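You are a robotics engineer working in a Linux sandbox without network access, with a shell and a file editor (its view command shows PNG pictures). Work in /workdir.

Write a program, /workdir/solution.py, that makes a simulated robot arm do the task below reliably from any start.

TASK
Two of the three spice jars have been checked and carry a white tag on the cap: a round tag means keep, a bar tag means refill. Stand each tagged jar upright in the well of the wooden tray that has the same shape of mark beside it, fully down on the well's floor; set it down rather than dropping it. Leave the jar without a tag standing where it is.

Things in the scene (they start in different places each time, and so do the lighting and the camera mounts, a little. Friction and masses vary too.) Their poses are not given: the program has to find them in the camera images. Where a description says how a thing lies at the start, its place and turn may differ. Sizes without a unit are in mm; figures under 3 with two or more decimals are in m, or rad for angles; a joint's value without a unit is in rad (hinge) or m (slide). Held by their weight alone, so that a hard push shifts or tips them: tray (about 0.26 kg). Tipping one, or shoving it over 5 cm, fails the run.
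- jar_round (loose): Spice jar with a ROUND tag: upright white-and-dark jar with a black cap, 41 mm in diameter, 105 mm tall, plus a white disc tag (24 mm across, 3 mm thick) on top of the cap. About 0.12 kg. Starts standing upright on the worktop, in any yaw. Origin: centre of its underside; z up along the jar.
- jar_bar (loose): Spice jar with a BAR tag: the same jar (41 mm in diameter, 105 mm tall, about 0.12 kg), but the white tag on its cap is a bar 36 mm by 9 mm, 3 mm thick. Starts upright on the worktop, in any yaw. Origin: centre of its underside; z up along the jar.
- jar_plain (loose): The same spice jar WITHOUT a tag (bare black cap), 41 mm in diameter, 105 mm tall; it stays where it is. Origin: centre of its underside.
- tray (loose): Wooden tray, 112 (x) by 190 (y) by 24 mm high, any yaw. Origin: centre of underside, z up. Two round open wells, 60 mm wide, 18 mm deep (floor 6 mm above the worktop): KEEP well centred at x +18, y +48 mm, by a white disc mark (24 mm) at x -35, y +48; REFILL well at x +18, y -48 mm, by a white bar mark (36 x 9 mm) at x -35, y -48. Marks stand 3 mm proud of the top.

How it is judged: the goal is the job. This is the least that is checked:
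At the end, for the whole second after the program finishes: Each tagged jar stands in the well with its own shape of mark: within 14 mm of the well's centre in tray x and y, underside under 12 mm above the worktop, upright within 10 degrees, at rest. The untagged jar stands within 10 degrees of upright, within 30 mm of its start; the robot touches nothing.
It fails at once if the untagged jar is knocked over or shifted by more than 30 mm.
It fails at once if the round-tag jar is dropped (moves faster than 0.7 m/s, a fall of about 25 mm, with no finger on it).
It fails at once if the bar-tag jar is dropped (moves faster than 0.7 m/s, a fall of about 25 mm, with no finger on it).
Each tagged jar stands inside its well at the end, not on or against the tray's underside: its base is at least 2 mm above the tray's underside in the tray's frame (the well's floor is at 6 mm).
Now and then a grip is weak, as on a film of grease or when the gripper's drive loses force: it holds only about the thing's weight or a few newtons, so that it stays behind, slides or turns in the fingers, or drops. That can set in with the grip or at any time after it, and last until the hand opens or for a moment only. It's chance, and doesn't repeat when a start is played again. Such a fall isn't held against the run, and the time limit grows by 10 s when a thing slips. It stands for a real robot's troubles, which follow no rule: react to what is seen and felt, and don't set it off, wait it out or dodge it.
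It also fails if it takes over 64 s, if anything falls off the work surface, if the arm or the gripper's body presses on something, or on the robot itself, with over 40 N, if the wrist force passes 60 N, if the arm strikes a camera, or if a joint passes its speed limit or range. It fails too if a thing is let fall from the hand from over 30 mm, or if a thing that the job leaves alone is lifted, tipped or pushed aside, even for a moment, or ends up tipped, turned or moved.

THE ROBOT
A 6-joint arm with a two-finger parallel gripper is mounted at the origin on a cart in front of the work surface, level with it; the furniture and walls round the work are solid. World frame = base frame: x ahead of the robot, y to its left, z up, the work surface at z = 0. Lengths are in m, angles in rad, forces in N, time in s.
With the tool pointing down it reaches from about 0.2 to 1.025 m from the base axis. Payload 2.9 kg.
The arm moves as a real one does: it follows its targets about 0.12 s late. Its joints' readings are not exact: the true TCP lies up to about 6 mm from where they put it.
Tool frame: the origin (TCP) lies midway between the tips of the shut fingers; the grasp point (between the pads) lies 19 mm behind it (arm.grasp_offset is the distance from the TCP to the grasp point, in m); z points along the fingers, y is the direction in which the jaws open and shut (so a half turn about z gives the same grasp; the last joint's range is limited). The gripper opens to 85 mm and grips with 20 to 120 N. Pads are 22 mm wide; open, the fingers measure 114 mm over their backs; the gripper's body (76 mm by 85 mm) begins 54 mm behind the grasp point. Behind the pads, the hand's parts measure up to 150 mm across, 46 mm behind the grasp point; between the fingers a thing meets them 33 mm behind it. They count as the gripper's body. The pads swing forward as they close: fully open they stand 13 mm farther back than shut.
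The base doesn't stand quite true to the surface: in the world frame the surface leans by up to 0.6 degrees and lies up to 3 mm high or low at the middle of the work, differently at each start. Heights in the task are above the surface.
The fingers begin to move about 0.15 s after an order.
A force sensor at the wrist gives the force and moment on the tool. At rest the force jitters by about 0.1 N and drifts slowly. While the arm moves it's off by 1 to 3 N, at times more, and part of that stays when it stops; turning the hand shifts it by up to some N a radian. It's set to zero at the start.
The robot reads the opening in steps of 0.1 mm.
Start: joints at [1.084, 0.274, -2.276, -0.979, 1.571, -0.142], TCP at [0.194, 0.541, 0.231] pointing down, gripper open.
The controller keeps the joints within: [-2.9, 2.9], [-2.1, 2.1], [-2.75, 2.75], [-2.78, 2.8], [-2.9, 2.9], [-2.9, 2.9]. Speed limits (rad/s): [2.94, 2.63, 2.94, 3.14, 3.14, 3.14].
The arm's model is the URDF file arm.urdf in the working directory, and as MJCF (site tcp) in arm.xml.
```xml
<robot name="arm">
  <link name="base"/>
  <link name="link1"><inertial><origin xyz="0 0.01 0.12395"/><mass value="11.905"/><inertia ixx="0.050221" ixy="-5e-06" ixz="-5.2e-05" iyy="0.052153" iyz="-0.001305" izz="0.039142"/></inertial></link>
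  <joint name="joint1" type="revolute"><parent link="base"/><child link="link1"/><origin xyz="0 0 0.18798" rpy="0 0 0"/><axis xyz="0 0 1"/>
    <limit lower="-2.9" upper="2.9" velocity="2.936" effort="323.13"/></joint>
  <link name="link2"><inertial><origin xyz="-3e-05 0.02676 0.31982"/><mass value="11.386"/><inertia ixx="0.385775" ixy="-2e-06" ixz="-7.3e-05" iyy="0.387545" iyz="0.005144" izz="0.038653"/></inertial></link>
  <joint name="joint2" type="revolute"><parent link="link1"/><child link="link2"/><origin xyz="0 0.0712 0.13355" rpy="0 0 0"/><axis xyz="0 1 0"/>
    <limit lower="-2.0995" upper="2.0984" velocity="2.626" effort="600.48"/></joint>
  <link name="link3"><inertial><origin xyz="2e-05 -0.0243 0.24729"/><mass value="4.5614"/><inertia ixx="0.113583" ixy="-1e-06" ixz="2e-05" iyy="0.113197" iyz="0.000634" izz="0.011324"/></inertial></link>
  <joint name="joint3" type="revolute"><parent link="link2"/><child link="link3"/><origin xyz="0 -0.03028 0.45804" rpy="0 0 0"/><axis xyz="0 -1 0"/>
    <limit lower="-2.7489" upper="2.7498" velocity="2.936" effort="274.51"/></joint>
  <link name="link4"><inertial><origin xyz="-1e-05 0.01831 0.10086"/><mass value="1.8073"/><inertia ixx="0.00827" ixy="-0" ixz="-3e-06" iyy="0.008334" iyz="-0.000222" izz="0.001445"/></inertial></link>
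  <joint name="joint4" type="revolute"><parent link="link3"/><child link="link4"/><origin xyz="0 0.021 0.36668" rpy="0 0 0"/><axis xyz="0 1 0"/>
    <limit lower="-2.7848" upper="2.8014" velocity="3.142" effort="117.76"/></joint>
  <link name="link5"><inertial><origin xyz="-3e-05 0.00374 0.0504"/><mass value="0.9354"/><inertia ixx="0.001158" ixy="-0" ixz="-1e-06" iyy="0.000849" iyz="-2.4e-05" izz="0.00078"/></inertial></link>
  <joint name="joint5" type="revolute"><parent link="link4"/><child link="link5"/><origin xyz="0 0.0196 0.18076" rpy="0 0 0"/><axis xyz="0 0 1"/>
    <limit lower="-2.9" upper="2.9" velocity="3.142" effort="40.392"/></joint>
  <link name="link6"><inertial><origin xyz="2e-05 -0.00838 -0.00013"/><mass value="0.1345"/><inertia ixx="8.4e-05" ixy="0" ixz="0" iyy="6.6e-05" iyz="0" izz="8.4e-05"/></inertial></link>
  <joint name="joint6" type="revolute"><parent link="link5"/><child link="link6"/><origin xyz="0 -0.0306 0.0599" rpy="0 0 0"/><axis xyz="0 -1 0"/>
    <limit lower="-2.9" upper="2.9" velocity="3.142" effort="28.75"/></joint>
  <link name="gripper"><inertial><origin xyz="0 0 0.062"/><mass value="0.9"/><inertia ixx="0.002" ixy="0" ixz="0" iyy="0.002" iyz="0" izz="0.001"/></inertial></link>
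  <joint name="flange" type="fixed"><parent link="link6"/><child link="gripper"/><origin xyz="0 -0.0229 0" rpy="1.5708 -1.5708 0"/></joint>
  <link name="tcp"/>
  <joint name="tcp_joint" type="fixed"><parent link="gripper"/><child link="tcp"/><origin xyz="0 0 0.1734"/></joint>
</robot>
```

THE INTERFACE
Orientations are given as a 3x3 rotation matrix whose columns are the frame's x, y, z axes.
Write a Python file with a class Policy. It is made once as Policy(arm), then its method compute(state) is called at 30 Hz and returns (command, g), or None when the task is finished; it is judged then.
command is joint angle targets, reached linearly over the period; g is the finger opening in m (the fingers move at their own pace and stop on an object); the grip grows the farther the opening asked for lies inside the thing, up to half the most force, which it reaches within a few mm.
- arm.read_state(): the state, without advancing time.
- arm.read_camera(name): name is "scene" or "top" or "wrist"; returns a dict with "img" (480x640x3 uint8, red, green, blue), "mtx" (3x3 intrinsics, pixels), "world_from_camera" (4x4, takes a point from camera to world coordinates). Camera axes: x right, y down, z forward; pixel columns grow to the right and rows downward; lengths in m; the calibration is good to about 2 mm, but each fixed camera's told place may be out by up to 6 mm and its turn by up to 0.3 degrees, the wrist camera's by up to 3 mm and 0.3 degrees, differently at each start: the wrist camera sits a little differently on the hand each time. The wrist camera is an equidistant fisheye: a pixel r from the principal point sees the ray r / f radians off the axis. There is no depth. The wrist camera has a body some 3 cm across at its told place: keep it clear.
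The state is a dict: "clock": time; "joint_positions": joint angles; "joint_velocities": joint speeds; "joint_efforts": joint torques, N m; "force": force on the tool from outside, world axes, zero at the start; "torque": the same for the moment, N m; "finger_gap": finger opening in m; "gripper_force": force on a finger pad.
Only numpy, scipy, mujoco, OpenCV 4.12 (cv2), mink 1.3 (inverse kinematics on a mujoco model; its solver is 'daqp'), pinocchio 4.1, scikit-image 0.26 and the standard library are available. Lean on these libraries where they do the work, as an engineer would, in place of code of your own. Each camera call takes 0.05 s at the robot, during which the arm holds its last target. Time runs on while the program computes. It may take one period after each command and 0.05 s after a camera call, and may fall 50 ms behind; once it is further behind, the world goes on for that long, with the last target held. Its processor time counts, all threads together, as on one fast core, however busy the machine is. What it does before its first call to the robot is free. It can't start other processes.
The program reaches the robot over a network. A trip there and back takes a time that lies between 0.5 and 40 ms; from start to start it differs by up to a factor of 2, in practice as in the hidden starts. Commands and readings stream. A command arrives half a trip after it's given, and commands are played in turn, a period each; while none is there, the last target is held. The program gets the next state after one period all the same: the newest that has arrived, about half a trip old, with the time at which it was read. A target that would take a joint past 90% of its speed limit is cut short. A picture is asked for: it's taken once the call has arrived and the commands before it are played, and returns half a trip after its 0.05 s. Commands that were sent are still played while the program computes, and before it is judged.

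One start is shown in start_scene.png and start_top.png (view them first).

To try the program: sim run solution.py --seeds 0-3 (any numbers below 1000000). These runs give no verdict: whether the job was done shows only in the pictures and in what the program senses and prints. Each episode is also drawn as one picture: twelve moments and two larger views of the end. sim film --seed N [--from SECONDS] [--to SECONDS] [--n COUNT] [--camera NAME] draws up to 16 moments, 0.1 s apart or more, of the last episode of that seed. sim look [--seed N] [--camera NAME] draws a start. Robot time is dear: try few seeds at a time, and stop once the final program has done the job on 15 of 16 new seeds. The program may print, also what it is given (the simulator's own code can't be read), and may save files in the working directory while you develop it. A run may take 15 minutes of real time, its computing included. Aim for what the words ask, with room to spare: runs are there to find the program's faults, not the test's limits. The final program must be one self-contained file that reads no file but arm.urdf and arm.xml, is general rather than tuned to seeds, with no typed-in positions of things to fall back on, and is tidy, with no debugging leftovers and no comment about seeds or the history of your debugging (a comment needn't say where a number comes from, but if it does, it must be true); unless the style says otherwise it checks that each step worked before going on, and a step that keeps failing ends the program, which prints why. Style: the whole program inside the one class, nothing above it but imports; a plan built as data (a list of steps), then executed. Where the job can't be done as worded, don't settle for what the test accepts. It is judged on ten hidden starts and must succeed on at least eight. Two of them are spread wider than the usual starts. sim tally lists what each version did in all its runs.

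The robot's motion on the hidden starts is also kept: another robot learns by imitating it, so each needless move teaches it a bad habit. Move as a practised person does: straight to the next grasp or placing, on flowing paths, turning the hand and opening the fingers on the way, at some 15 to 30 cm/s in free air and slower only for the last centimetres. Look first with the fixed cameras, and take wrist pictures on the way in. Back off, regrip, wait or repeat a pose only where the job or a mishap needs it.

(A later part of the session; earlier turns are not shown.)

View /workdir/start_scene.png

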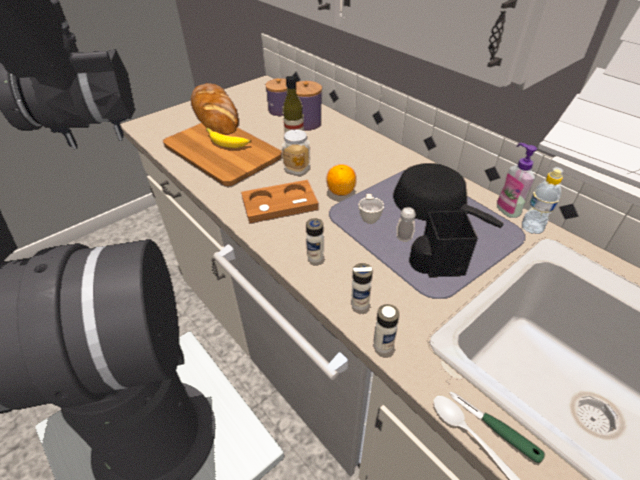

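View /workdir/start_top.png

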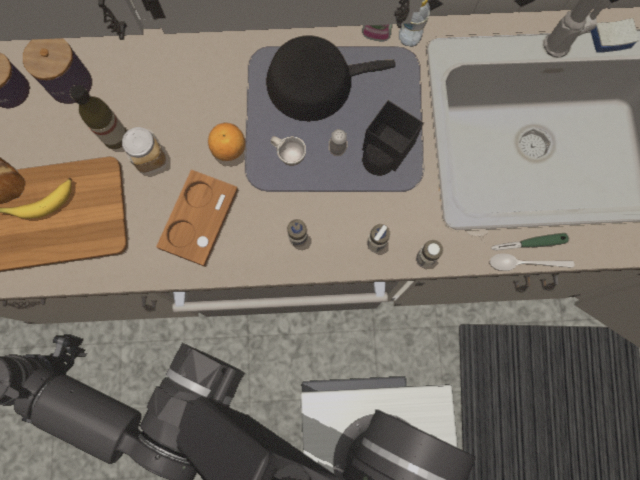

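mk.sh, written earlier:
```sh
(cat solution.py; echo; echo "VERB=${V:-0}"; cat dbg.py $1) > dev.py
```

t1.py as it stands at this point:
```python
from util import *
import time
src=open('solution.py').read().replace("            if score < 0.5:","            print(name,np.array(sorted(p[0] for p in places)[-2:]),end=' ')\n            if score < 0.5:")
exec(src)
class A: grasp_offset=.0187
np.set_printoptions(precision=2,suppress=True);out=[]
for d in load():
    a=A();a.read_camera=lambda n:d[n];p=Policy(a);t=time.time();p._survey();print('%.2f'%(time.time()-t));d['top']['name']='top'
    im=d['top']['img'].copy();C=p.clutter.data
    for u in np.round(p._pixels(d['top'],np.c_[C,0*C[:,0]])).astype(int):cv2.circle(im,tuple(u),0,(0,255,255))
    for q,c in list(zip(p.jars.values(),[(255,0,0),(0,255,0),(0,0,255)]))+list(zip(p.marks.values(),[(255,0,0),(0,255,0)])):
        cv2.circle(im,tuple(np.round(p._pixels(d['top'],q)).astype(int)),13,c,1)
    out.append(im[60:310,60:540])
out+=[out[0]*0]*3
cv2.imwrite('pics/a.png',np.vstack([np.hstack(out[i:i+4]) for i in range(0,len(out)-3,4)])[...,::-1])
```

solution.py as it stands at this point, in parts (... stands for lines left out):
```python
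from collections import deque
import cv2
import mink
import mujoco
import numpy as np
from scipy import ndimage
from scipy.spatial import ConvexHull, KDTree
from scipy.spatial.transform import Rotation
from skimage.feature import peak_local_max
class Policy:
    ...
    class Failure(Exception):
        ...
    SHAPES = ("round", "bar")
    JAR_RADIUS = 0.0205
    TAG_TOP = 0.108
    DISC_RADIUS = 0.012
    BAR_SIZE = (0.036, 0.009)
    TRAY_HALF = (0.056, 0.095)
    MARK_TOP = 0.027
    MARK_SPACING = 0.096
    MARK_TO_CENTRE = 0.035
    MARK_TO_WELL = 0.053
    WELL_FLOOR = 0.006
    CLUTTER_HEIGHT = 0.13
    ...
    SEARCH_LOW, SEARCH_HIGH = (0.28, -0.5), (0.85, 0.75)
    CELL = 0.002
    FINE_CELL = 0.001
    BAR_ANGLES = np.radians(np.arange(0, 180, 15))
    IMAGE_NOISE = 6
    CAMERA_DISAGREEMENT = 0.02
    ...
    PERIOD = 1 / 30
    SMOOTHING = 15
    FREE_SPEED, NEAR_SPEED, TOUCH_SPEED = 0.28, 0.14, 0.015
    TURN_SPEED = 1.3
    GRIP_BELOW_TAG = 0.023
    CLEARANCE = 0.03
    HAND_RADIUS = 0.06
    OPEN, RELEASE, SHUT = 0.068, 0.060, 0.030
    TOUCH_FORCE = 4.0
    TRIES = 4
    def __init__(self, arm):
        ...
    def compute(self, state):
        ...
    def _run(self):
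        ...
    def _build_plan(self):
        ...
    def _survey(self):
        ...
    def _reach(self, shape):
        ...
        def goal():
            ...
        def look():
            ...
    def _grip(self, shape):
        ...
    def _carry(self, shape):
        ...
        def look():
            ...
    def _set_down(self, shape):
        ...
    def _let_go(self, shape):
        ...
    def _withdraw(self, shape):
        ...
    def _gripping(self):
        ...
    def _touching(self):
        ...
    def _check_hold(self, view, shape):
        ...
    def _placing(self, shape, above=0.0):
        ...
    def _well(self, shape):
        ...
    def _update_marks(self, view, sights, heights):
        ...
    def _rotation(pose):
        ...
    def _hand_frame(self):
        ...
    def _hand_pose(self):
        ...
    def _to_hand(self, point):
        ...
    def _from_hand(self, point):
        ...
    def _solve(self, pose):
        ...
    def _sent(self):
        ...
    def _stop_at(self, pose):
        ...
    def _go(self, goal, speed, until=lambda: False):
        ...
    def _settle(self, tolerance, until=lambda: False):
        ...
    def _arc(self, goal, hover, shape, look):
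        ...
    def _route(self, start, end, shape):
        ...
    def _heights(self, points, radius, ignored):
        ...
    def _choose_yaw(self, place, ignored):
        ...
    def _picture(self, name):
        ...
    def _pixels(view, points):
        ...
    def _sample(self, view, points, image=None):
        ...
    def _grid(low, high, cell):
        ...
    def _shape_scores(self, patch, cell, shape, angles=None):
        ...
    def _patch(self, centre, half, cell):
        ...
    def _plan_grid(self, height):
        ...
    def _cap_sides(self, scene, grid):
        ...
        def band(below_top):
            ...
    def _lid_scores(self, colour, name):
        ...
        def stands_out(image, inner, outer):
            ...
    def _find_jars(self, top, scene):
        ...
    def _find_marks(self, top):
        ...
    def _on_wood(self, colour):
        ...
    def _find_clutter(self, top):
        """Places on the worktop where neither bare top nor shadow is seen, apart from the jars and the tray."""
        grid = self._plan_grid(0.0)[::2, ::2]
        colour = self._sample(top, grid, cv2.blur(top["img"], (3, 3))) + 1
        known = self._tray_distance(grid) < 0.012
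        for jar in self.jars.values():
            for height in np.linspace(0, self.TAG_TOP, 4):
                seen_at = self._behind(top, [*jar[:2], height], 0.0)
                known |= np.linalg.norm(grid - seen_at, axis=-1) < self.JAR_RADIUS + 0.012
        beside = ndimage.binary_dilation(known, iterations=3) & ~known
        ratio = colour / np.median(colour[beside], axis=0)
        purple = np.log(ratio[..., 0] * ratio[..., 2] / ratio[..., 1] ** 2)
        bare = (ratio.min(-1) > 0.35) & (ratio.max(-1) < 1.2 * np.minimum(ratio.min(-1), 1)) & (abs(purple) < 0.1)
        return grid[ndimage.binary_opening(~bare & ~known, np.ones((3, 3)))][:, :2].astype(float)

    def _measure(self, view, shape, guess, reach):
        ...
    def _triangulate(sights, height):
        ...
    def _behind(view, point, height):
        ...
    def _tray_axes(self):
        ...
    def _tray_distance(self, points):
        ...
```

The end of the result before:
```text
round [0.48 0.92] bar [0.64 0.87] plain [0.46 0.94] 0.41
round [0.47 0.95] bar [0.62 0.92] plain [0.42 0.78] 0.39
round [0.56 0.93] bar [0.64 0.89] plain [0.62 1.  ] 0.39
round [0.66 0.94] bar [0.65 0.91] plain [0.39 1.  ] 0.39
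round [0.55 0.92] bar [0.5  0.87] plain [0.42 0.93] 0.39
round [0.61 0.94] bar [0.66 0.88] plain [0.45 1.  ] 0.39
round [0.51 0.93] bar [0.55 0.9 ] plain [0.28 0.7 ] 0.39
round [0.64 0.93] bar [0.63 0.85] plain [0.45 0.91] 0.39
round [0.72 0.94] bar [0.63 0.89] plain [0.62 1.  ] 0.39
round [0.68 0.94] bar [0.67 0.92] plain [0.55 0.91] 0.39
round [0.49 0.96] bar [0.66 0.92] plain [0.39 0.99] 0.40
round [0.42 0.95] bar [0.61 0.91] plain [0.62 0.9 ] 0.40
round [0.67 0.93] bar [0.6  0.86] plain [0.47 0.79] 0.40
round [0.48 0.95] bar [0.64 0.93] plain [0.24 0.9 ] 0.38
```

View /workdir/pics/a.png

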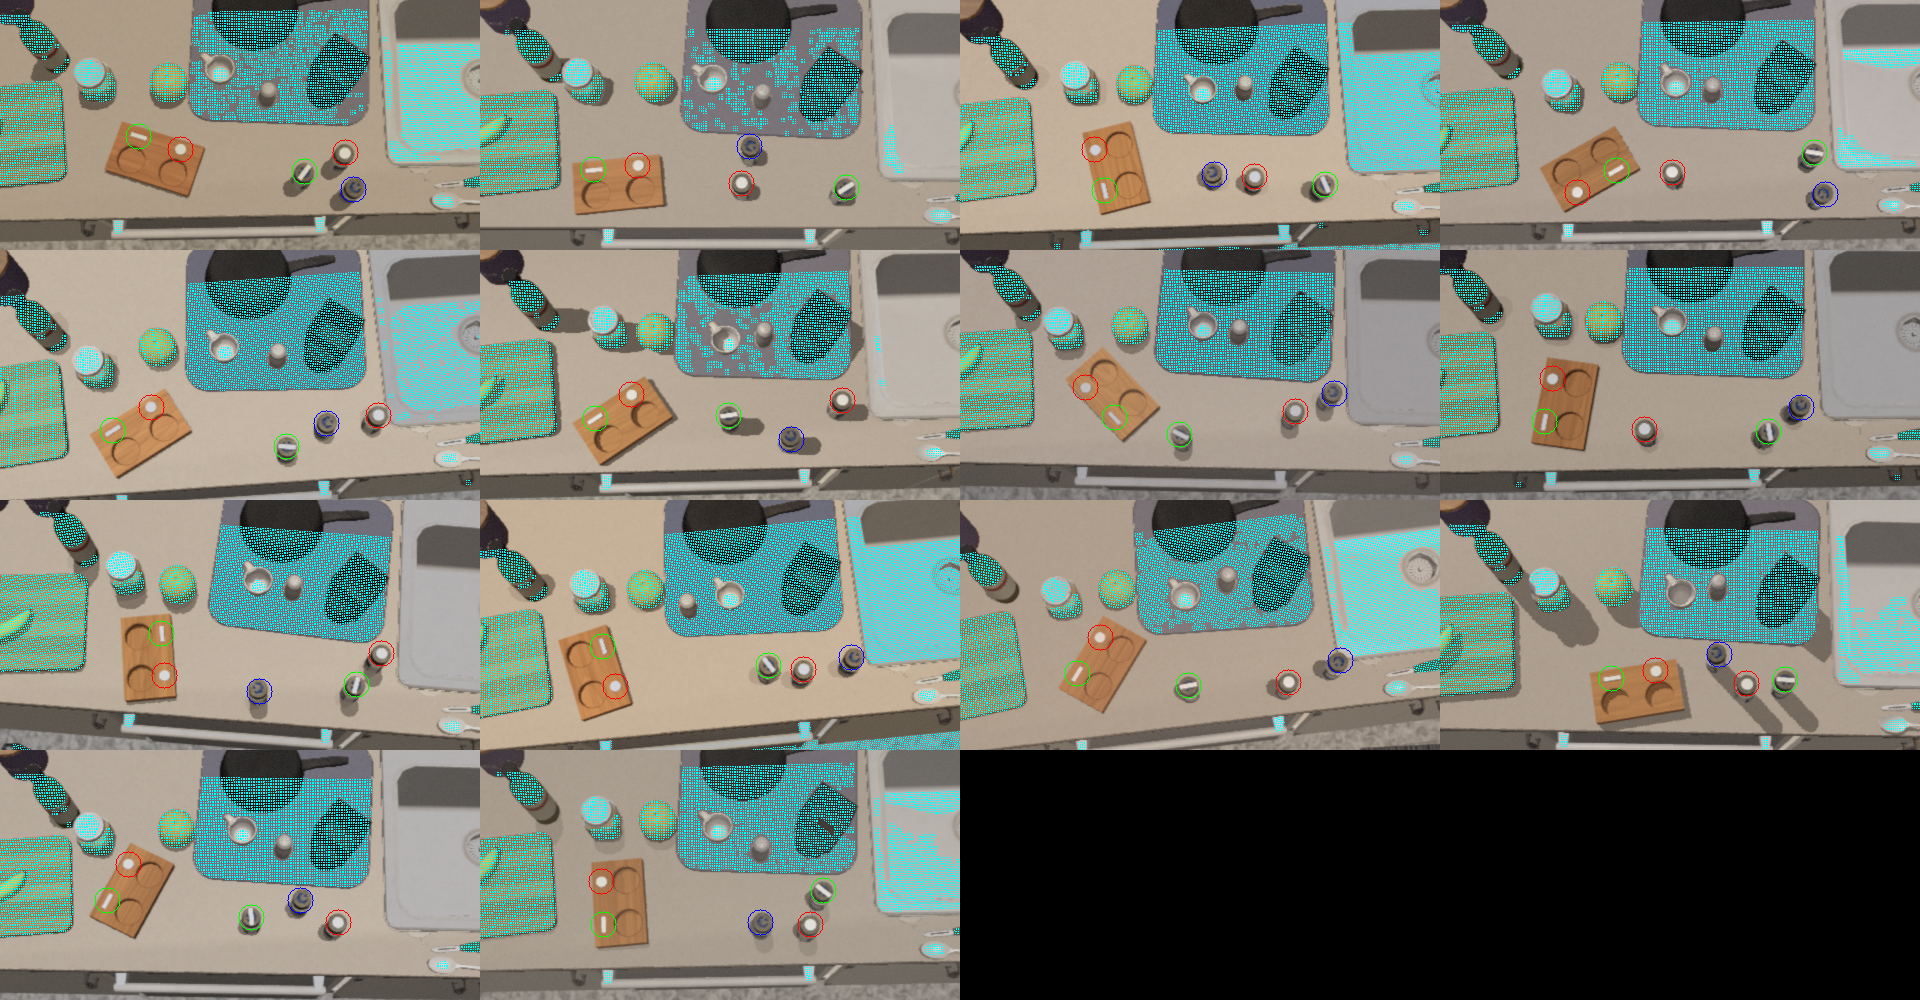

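```bash
cd /workdir; sed -i 's/abs(purple) < 0.1)/abs(purple) < 0.08)/' solution.py; V=1 sh mk.sh; time sim run dev.py --seeds 0-1
```

```text
seed 0: ran (15.47 s, 0.41 s of it while the program computed)
  peaks (forces smoothed over 0.04 s; joint_speed as a share of its limit): {'wrist_N': 22.63, 'joint_speed': 0.28}
  printed:
      2.08 meas round [460. 126. 108.] [-7.5 -5.3  0. ] 0.92 0.97
      2.42 meas round [452.5 120.7 108. ] None 0.81 0.65
      4.45 meas round [455.8 179.4 148.2] [ 0.5 -3.  -0. ] 0.91 1.05
    hold [-0.6  3.   0. ]
      4.45 meas round [518. 352.  27.] [-12.   -4.7   0. ] 0.98 1.00
      4.45 meas bar [508.  447.5  27. ] [-12.3  -2.3   0. ] 0.89 1.10
      4.77 meas round [458.7 253.5 158.1] [ 0.8 -3.   0. ] 0.90 1.06
    hold [-0.7  3.   0. ]
      4.77 meas round [506.  347.3  27. ] [ 0.6 -1.5 -0. ] 0.95 0.97
      4.77 meas bar [495.7 445.2  27. ] [ 0.8 -3.2  0. ] 0.91 1.02
    set down True [ 0.  -0.5 -3.7]
      7.82 meas bar [450. -86. 108.] [-9.5 -1.1  0. ] 0.90 1.06
      8.10 meas bar [440.5 -87.1 108. ] [ 0.3 -1.1 -0. ] 0.87 0.90
      11.22 meas bar [441.8 264.7 245.6] [-2.2 -1.7 -0. ] 0.87 1.27
    hold [-2.7  0.5  0. ]
      11.22 meas round [506.8 345.   30.2] [-0.2 -0.  -0. ] 0.98 0.96
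      11.22 meas bar [497.  439.2  31.7] [-0.3 -0.1 -0. ] 0.94 0.99
      11.63 meas bar [445.2 364.7 255.1] [-1.  -2.2  0. ] 0.83 1.21
    hold [-2.1  1.2 -0. ]
      11.63 meas round [506.6 345.   30.2] [ 0.8  0.3 -0. ] 0.97 0.97
      11.63 meas bar [496.7 439.1  31.7] [ 0.8  0.7 -0. ] 0.91 0.99
    set down True [ 0.2  0.2 -4.4]
      14.12 meas round [454.1 339.6 117.9] None 0.40 1.83
    final round None
      14.12 meas bar [444.4 434.3 117.1] None 0.74 0.98
    final bar None
    Both tagged jars stand in their wells.
    log 157101789
seed 1: ran (15.27 s, 0.38 s of it while the program computed)
  peaks (forces smoothed over 0.04 s; joint_speed as a share of its limit): {'wrist_N': 27.1, 'joint_speed': 0.35}
  printed:
      2.35 meas bar [450.  24. 108.] [-1.4 -7.1  0. ] 0.86 0.98
      2.70 meas bar [448.6  16.9 108. ] [ 0.2  0.3 -0. ] 0.87 0.95
      5.25 meas bar [477.5 224.3 161.8] [ 0.4  4.  -0. ] 0.82 1.17
    hold [ 1.6 -3.7 -0. ]
      5.25 meas round [520. 284.  27.] [-0.8 -9.8  0. ] 0.97 0.93
      5.25 meas bar [550.5 375.   27. ] [ -1.1 -11.8   0. ] 0.94 0.96
      5.54 meas bar [487.1 290.  167.3] [ 0.2  1.6 -0. ] 0.81 1.14
    hold [ 0.8 -1.4  0. ]
      5.54 meas round [519.2 274.2  27. ] [0.4 0.4 0. ] 0.95 0.94
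      5.54 meas bar [549.4 363.3  27. ] [0.4 0.7 0. ] 0.93 0.96
    set down True [ 0.5  0.2 -0.7]
      8.56 meas round [488. -60. 108.] [-0.6 -4.5  0. ] 0.90 0.93
      8.88 meas round [487.4 -64.5 108. ] [ 0.  -0.4 -0. ] 0.91 0.94
      11.53 meas round [474.3 125.8 171.4] [1.2 1.1 0. ] 0.83 0.98
    hold [ 1.3 -0.9  0. ]
      11.53 meas round [519.2 274.4  25.7] [-0.5 -0.1  0. ] 0.99 0.97
      11.53 meas bar [549.5 364.3  25.2] [-0.5 -0.2 -0. ] 0.97 1.03
      11.84 meas round [471.5 199.  168.6] [ 1.   1.3 -0. ] 0.84 0.98
    hold [ 1.3 -1.   0. ]
      11.84 meas round [518.7 274.3  25.7] [ 0.2 -0.2  0. ] 0.97 0.96
      11.84 meas bar [549.  364.   25.2] [ 0.  -0.2 -0. ] 0.95 0.98
    set down True [ 0.3 -0.1 -0.1]
      13.93 meas round [468.6 291.  112.8] [3.1 1.2 0. ] 0.76 1.06
    final round [3.1 1.2 0. ]
      13.93 meas bar [499.3 381.2 112.5] [2.  0.1 0. ] 0.88 0.95
    final bar [2.  0.1 0. ]
    Both tagged jars stand in their wells.
    log 158492131
seed 0 drawn, picture: /workdir/pics/film_16_0.png
seed 1 drawn, picture: /workdir/pics/film_16_1.png
2 run

real	0m21.710s
user	0m0.023s
sys	0m0.004s
```

View /workdir/pics/film_16_0.png

```bash
cd /workdir; cat > lv.py <<'E'
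import sys,pickle,cv2,numpy as np
log,views=pickle.load(open(f'logs/{sys.argv[1]}.pkl','rb'))
ims=[cv2.putText(v['img'].copy(),'%s %.2f'%(v['name'],v['t']),(5,25),0,.8,(255,0,0),2) for v in views[2:]]
while len(ims)%4: ims.append(ims[0]*0)
cv2.imwrite('pics/a.png',np.vstack([np.hstack(ims[i:i+4]) for i in range(0,len(ims),4)])[...,::-1])
t=np.array([l['clock'] for l in log]);H=np.array([l['hand'] for l in log])
import mujoco
m=mujoco.MjModel.from_xml_path('arm.xml');d=mujoco.MjData(m);V=[]
for l in log:
    d.qpos[:]=l['joint_positions'];mujoco.mj_forward(m,d);J=np.zeros((3,6));mujoco.mj_jacSite(m,d,J,None,0);V.append(np.linalg.norm(J@l['joint_velocities']))
S=[('speed',np.array(V)),('z',H[:,2]),('yaw',H[:,3]),('Fz',np.array([l['force'][2] for l in log])),('gap',np.array([l['finger_gap'] for l in log])),('gf',np.array([l['gripper_force'] for l in log])),('cpu',np.array([l['cpu'] for l in log]).clip(0,.1))]
im=np.full((150*len(S),1800,3),255,'u1')
for i,(n,v) in enumerate(S):
    P=np.c_[t/t[-1]*1800,150*i+145-(v-v.min())/(np.ptp(v)+1e-9)*135].astype('i4');cv2.polylines(im,[P],False,(200,0,0),1,cv2.LINE_AA)
    cv2.putText(im,'%s %.3f..%.3f'%(n,v.min(),v.max()),(5,150*i+20),0,.6,(0,0,0))
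for k in range(int(t[-1])+1):x=int(k/t[-1]*1800);im[:,x]=200;cv2.putText(im,str(k),(x,1045),0,.5,(0,0,0))
cv2.imwrite('pics/b.png',im)
if len(sys.argv)>2:
    np.set_printoptions(precision=1,suppress=True)
    for l,v in zip(log,V):
        if float(sys.argv[2])<l['clock']<float(sys.argv[3]):print('%.3f'%l['clock'],l['hand'][:3]*1000,l['sent'][:3]*1000,'v%.3f'%v,l['force'],'%.1f %.1f'%(l['finger_gap']*1000,l['gripper_force']),l['torque']*100)
E
python lv.py 157101789 5.3 6.9
```

View /workdir/pics/a.png

View /workdir/pics/b.png

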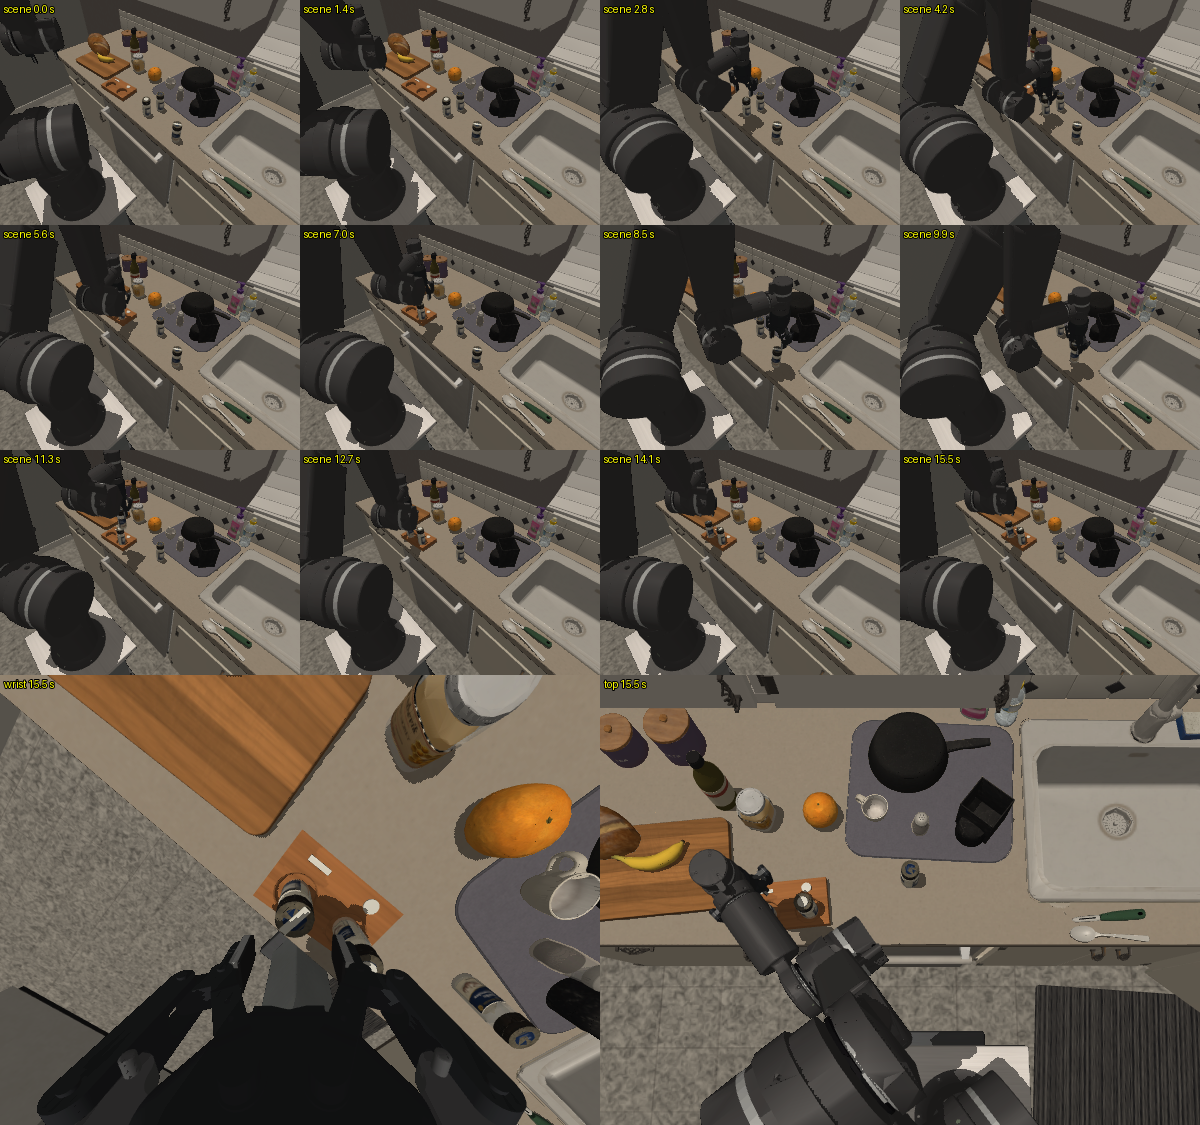

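```text
5.317 [455.7 339.1 116.5] [455.  339.3 103.6] v0.137 [ 0.9 -0.2 -3. ] 39.4 60.4 [ 1.4  0.5 -0.5]
5.350 [455.3 338.9 112.2] [455.  339.2 102.3] v0.121 [ 0.8 -0.3 -1.2] 39.4 60.4 [-1.7 -1.4 -0. ]
5.383 [455.1 338.7 108.5] [455.  339.2 101.3] v0.102 [ 0.5 -0.  -1.9] 39.4 60.4 [-1.7 -2.4 -0.9]
5.417 [454.8 338.5 105.4] [455.  339.2 100.6] v0.082 [ 0.3  0.1 -2.7] 39.4 60.4 [-1.3 -0.9 -0.6]
5.450 [454.6 338.5 103. ] [455.  339.2 100. ] v0.061 [ 0.3 -0.6 -1.6] 39.4 60.4 [-0.7 -1.3 -0.7]
5.483 [454.5 338.4 101.3] [455.  339.2  99.5] v0.042 [ 0.4 -0.8 -1.8] 39.4 60.4 [-1.3 -1.7 -0.4]
5.517 [454.5 338.4 100.2] [455.  339.2  99. ] v0.025 [ 0.3 -0.8 -1.3] 39.4 60.4 [-2.  -1.8 -0.4]
5.550 [454.6 338.5  99.6] [455.  339.2  98.5] v0.013 [ 0.7 -0.3 -1.2] 39.4 60.4 [-1.1 -2.3 -0.9]
5.583 [454.9 338.6  99.4] [455.  339.2  98. ] v0.008 [ 0.5 -0.4 -1.3] 39.4 60.4 [-1.5 -1.7 -0.5]
5.617 [455.  338.7  99.4] [455.  339.2  97.5] v0.007 [ 0.5 -0.2 -1.2] 39.4 60.4 [-1.1 -1.6 -0.3]
5.650 [455.2 338.8  99.4] [455.  339.2  97. ] v0.007 [ 0.4 -0.3 -1.1] 39.4 60.4 [-0.8 -1.9 -0.3]
5.683 [455.4 338.9  99.4] [455.  339.2  96.5] v0.006 [ 0.9 -0.2 -0.9] 39.4 60.4 [-1.6 -1.5 -0.5]
5.717 [455.5 339.   99.3] [455.  339.2  96. ] v0.007 [ 0.8 -0.6 -1.1] 39.4 60.4 [-1.4 -2.7 -0.8]
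5.750 [455.6 339.   99. ] [455.  339.2  95.5] v0.012 [ 0.8 -0.6 -1. ] 39.4 60.4 [-1.2 -2.5 -0.2]
5.783 [455.5 339.   98.5] [455.  339.2  95. ] v0.016 [ 0.8 -0.7 -0.9] 39.4 60.4 [-1.  -2.  -0.3]
5.817 [455.5 339.   97.9] [455.  339.2  94.5] v0.020 [ 0.8 -0.4 -1.1] 39.4 60.4 [-0.7 -1.8 -0.7]
5.850 [455.4 338.9  97.2] [455.  339.2  94. ] v0.022 [ 0.8 -0.4 -1.3] 39.4 60.4 [-0.4 -2.1 -1.3]
5.883 [455.3 338.9  96.5] [455.  339.2  93.5] v0.022 [ 0.8 -0.6 -0.8] 39.4 60.4 [-0.5 -1.9 -0.7]
5.917 [455.2 338.8  95.7] [455.  339.2  93. ] v0.023 [ 1.  -0.5 -1. ] 39.4 60.4 [-1.5 -1.8 -0.8]
5.950 [455.1 338.8  95. ] [455.  339.2  92.5] v0.021 [ 1.3 -0.4 -1.1] 39.4 60.4 [-1.9 -1.7 -0.1]
5.983 [455.  338.7  94.3] [455.  339.2  92. ] v0.021 [ 1.  -0.2 -1. ] 39.4 60.4 [-0.8 -2.3 -0.3]
6.017 [454.9 338.6  93.7] [455.  339.2  91.5] v0.019 [ 0.7 -0.1 -1.1] 39.4 60.4 [-0.9 -1.5 -0.9]
6.050 [455.1 338.7  93.3] [455.1 338.7  93.3] v0.015 [-2.3 -2.2 19.8] 39.4 62.5 [-32.   53.4   0. ]
6.083 [455.5 339.   93.3] [455.1 338.7  93.3] v0.017 [-1.7 -1.3 14.9] 39.4 62.4 [-24.4  42.4  -0.4]
6.117 [455.9 339.1  93.2] [455.1 338.7  93.3] v0.010 [-3.3 -2.3 23.9] 39.5 62.9 [-38.4  72.3   0.6]
6.150 [456.  339.3  93.3] [455.1 338.7  93.3] v0.003 [-1.9 -1.9 16.5] 39.4 62.5 [-28.8  47.4  -0.2]
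6.183 [456.1 339.3  93.3] [455.1 338.7  93.3] v0.001 [-1.8 -1.8 14.5] 39.4 62.3 [-26.   41.8   0.1]
6.217 [456.  339.2  93.1] [455.1 338.7  93.3] v0.007 [ 0.  -0.9 -1.7] 40.8 2.2 [-2.1  2.5 -0.4]
6.250 [456.  339.2  93.2] [455.1 338.7  93.3] v0.007 [ 0.5 -0.3 -0. ] 45.4 0.0 [-0.9 -1.8 -0.6]
6.283 [456.  339.3  93.2] [455.1 338.7  93.4] v0.002 [ 0.7 -0.1  0.1] 50.2 0.0 [-0.1 -3.6 -0.4]
6.317 [456.  339.3  93.2] [455.1 338.7  93.6] v0.001 [ 0.8 -0.2  0.1] 55.2 0.0 [-0.3 -3.6 -0.1]
6.350 [456.  339.2  93.2] [455.1 338.7  94.1] v0.001 [ 0.8 -0.1  0.1] 59.3 0.0 [-1.1 -2.8 -0.6]
6.383 [456.  339.2  93.2] [455.1 338.7  95.3] v0.001 [ 0.7 -0.2 -0.2] 59.9 0.0 [-1.3 -2.  -0.5]
6.417 [456.  339.2  93.2] [455.1 338.7  97.2] v0.003 [ 0.7 -0.1  0.1] 59.9 0.0 [-0.3 -2.6 -0.4]
6.450 [455.8 339.1  92.9] [455.1 338.7 100.1] v0.020 [0.7 0.  0.1] 61.4 0.0 [-0.6 -2.7 -1.1]
6.483 [455.3 338.8  92.2] [455.1 338.7 104.1] v0.029 [ 0.2 -0.5 -0.3] 65.8 0.0 [-0.3 -1.8 -0.6]
6.517 [454.7 338.5  91.8] [455.1 338.7 109.3] v0.022 [-0.  -0.7 -1. ] 67.8 0.0 [-1.2 -1.5 -0.7]
6.550 [454.2 338.2  92.2] [455.1 338.6 115.5] v0.032 [ 0.  -0.8 -1.3] 67.9 0.0 [-1.2 -1.8 -0.7]
6.583 [453.9 338.1  93.8] [455.  338.4 122.5] v0.067 [ 0.1 -0.7 -1.6] 68.0 0.0 [-0.2 -1.9 -0.9]
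6.617 [453.7 338.   96.7] [455.  337.9 130. ] v0.109 [ 0.4 -0.1 -1.5] 68.0 0.0 [-0.2 -2.  -1.4]
6.650 [453.7 338.  101. ] [455.  336.7 137.4] v0.148 [ 1.5 -0.6 -1.5] 68.0 0.0 [-0.7 -3.3 -0.4]
6.683 [453.8 338.  106.5] [455.  334.7 144.5] v0.182 [ 2.2 -0.5 -0.5] 68.0 0.0 [-0.6 -2.4 -0.7]
6.717 [453.9 338.1 113.1] [455.  331.7 150.7] v0.213 [ 1.7 -1.  -0.1] 68.0 0.0 [-0.5 -2.8  0. ]
6.750 [454.  338.2 120.6] [454.9 327.6 155.8] v0.238 [ 0.7 -0.8 -0.8] 68.0 0.0 [-0.5 -2.1 -0.7]
6.783 [454.3 338.2 128.9] [454.9 322.3 159.8] v0.256 [-0.2 -0.6 -1.1] 68.0 0.0 [ 2.6  0.6 -0.4]
6.817 [455.1 337.7 137.5] [454.8 315.9 162.8] v0.260 [ 0.9 -0.1 -0.3] 68.0 0.0 [ 4.7 -1.2 -0.4]
6.850 [456.  336.3 145.9] [454.7 308.5 164.7] v0.251 [2.  0.6 1.8] 68.0 0.0 [ 7.4 -2.  -0. ]
6.883 [456.9 333.6 153.4] [454.6 300.2 165.8] v0.234 [1.7 0.9 2.9] 68.0 0.0 [ 7.8 -3.3 -0.9]
```

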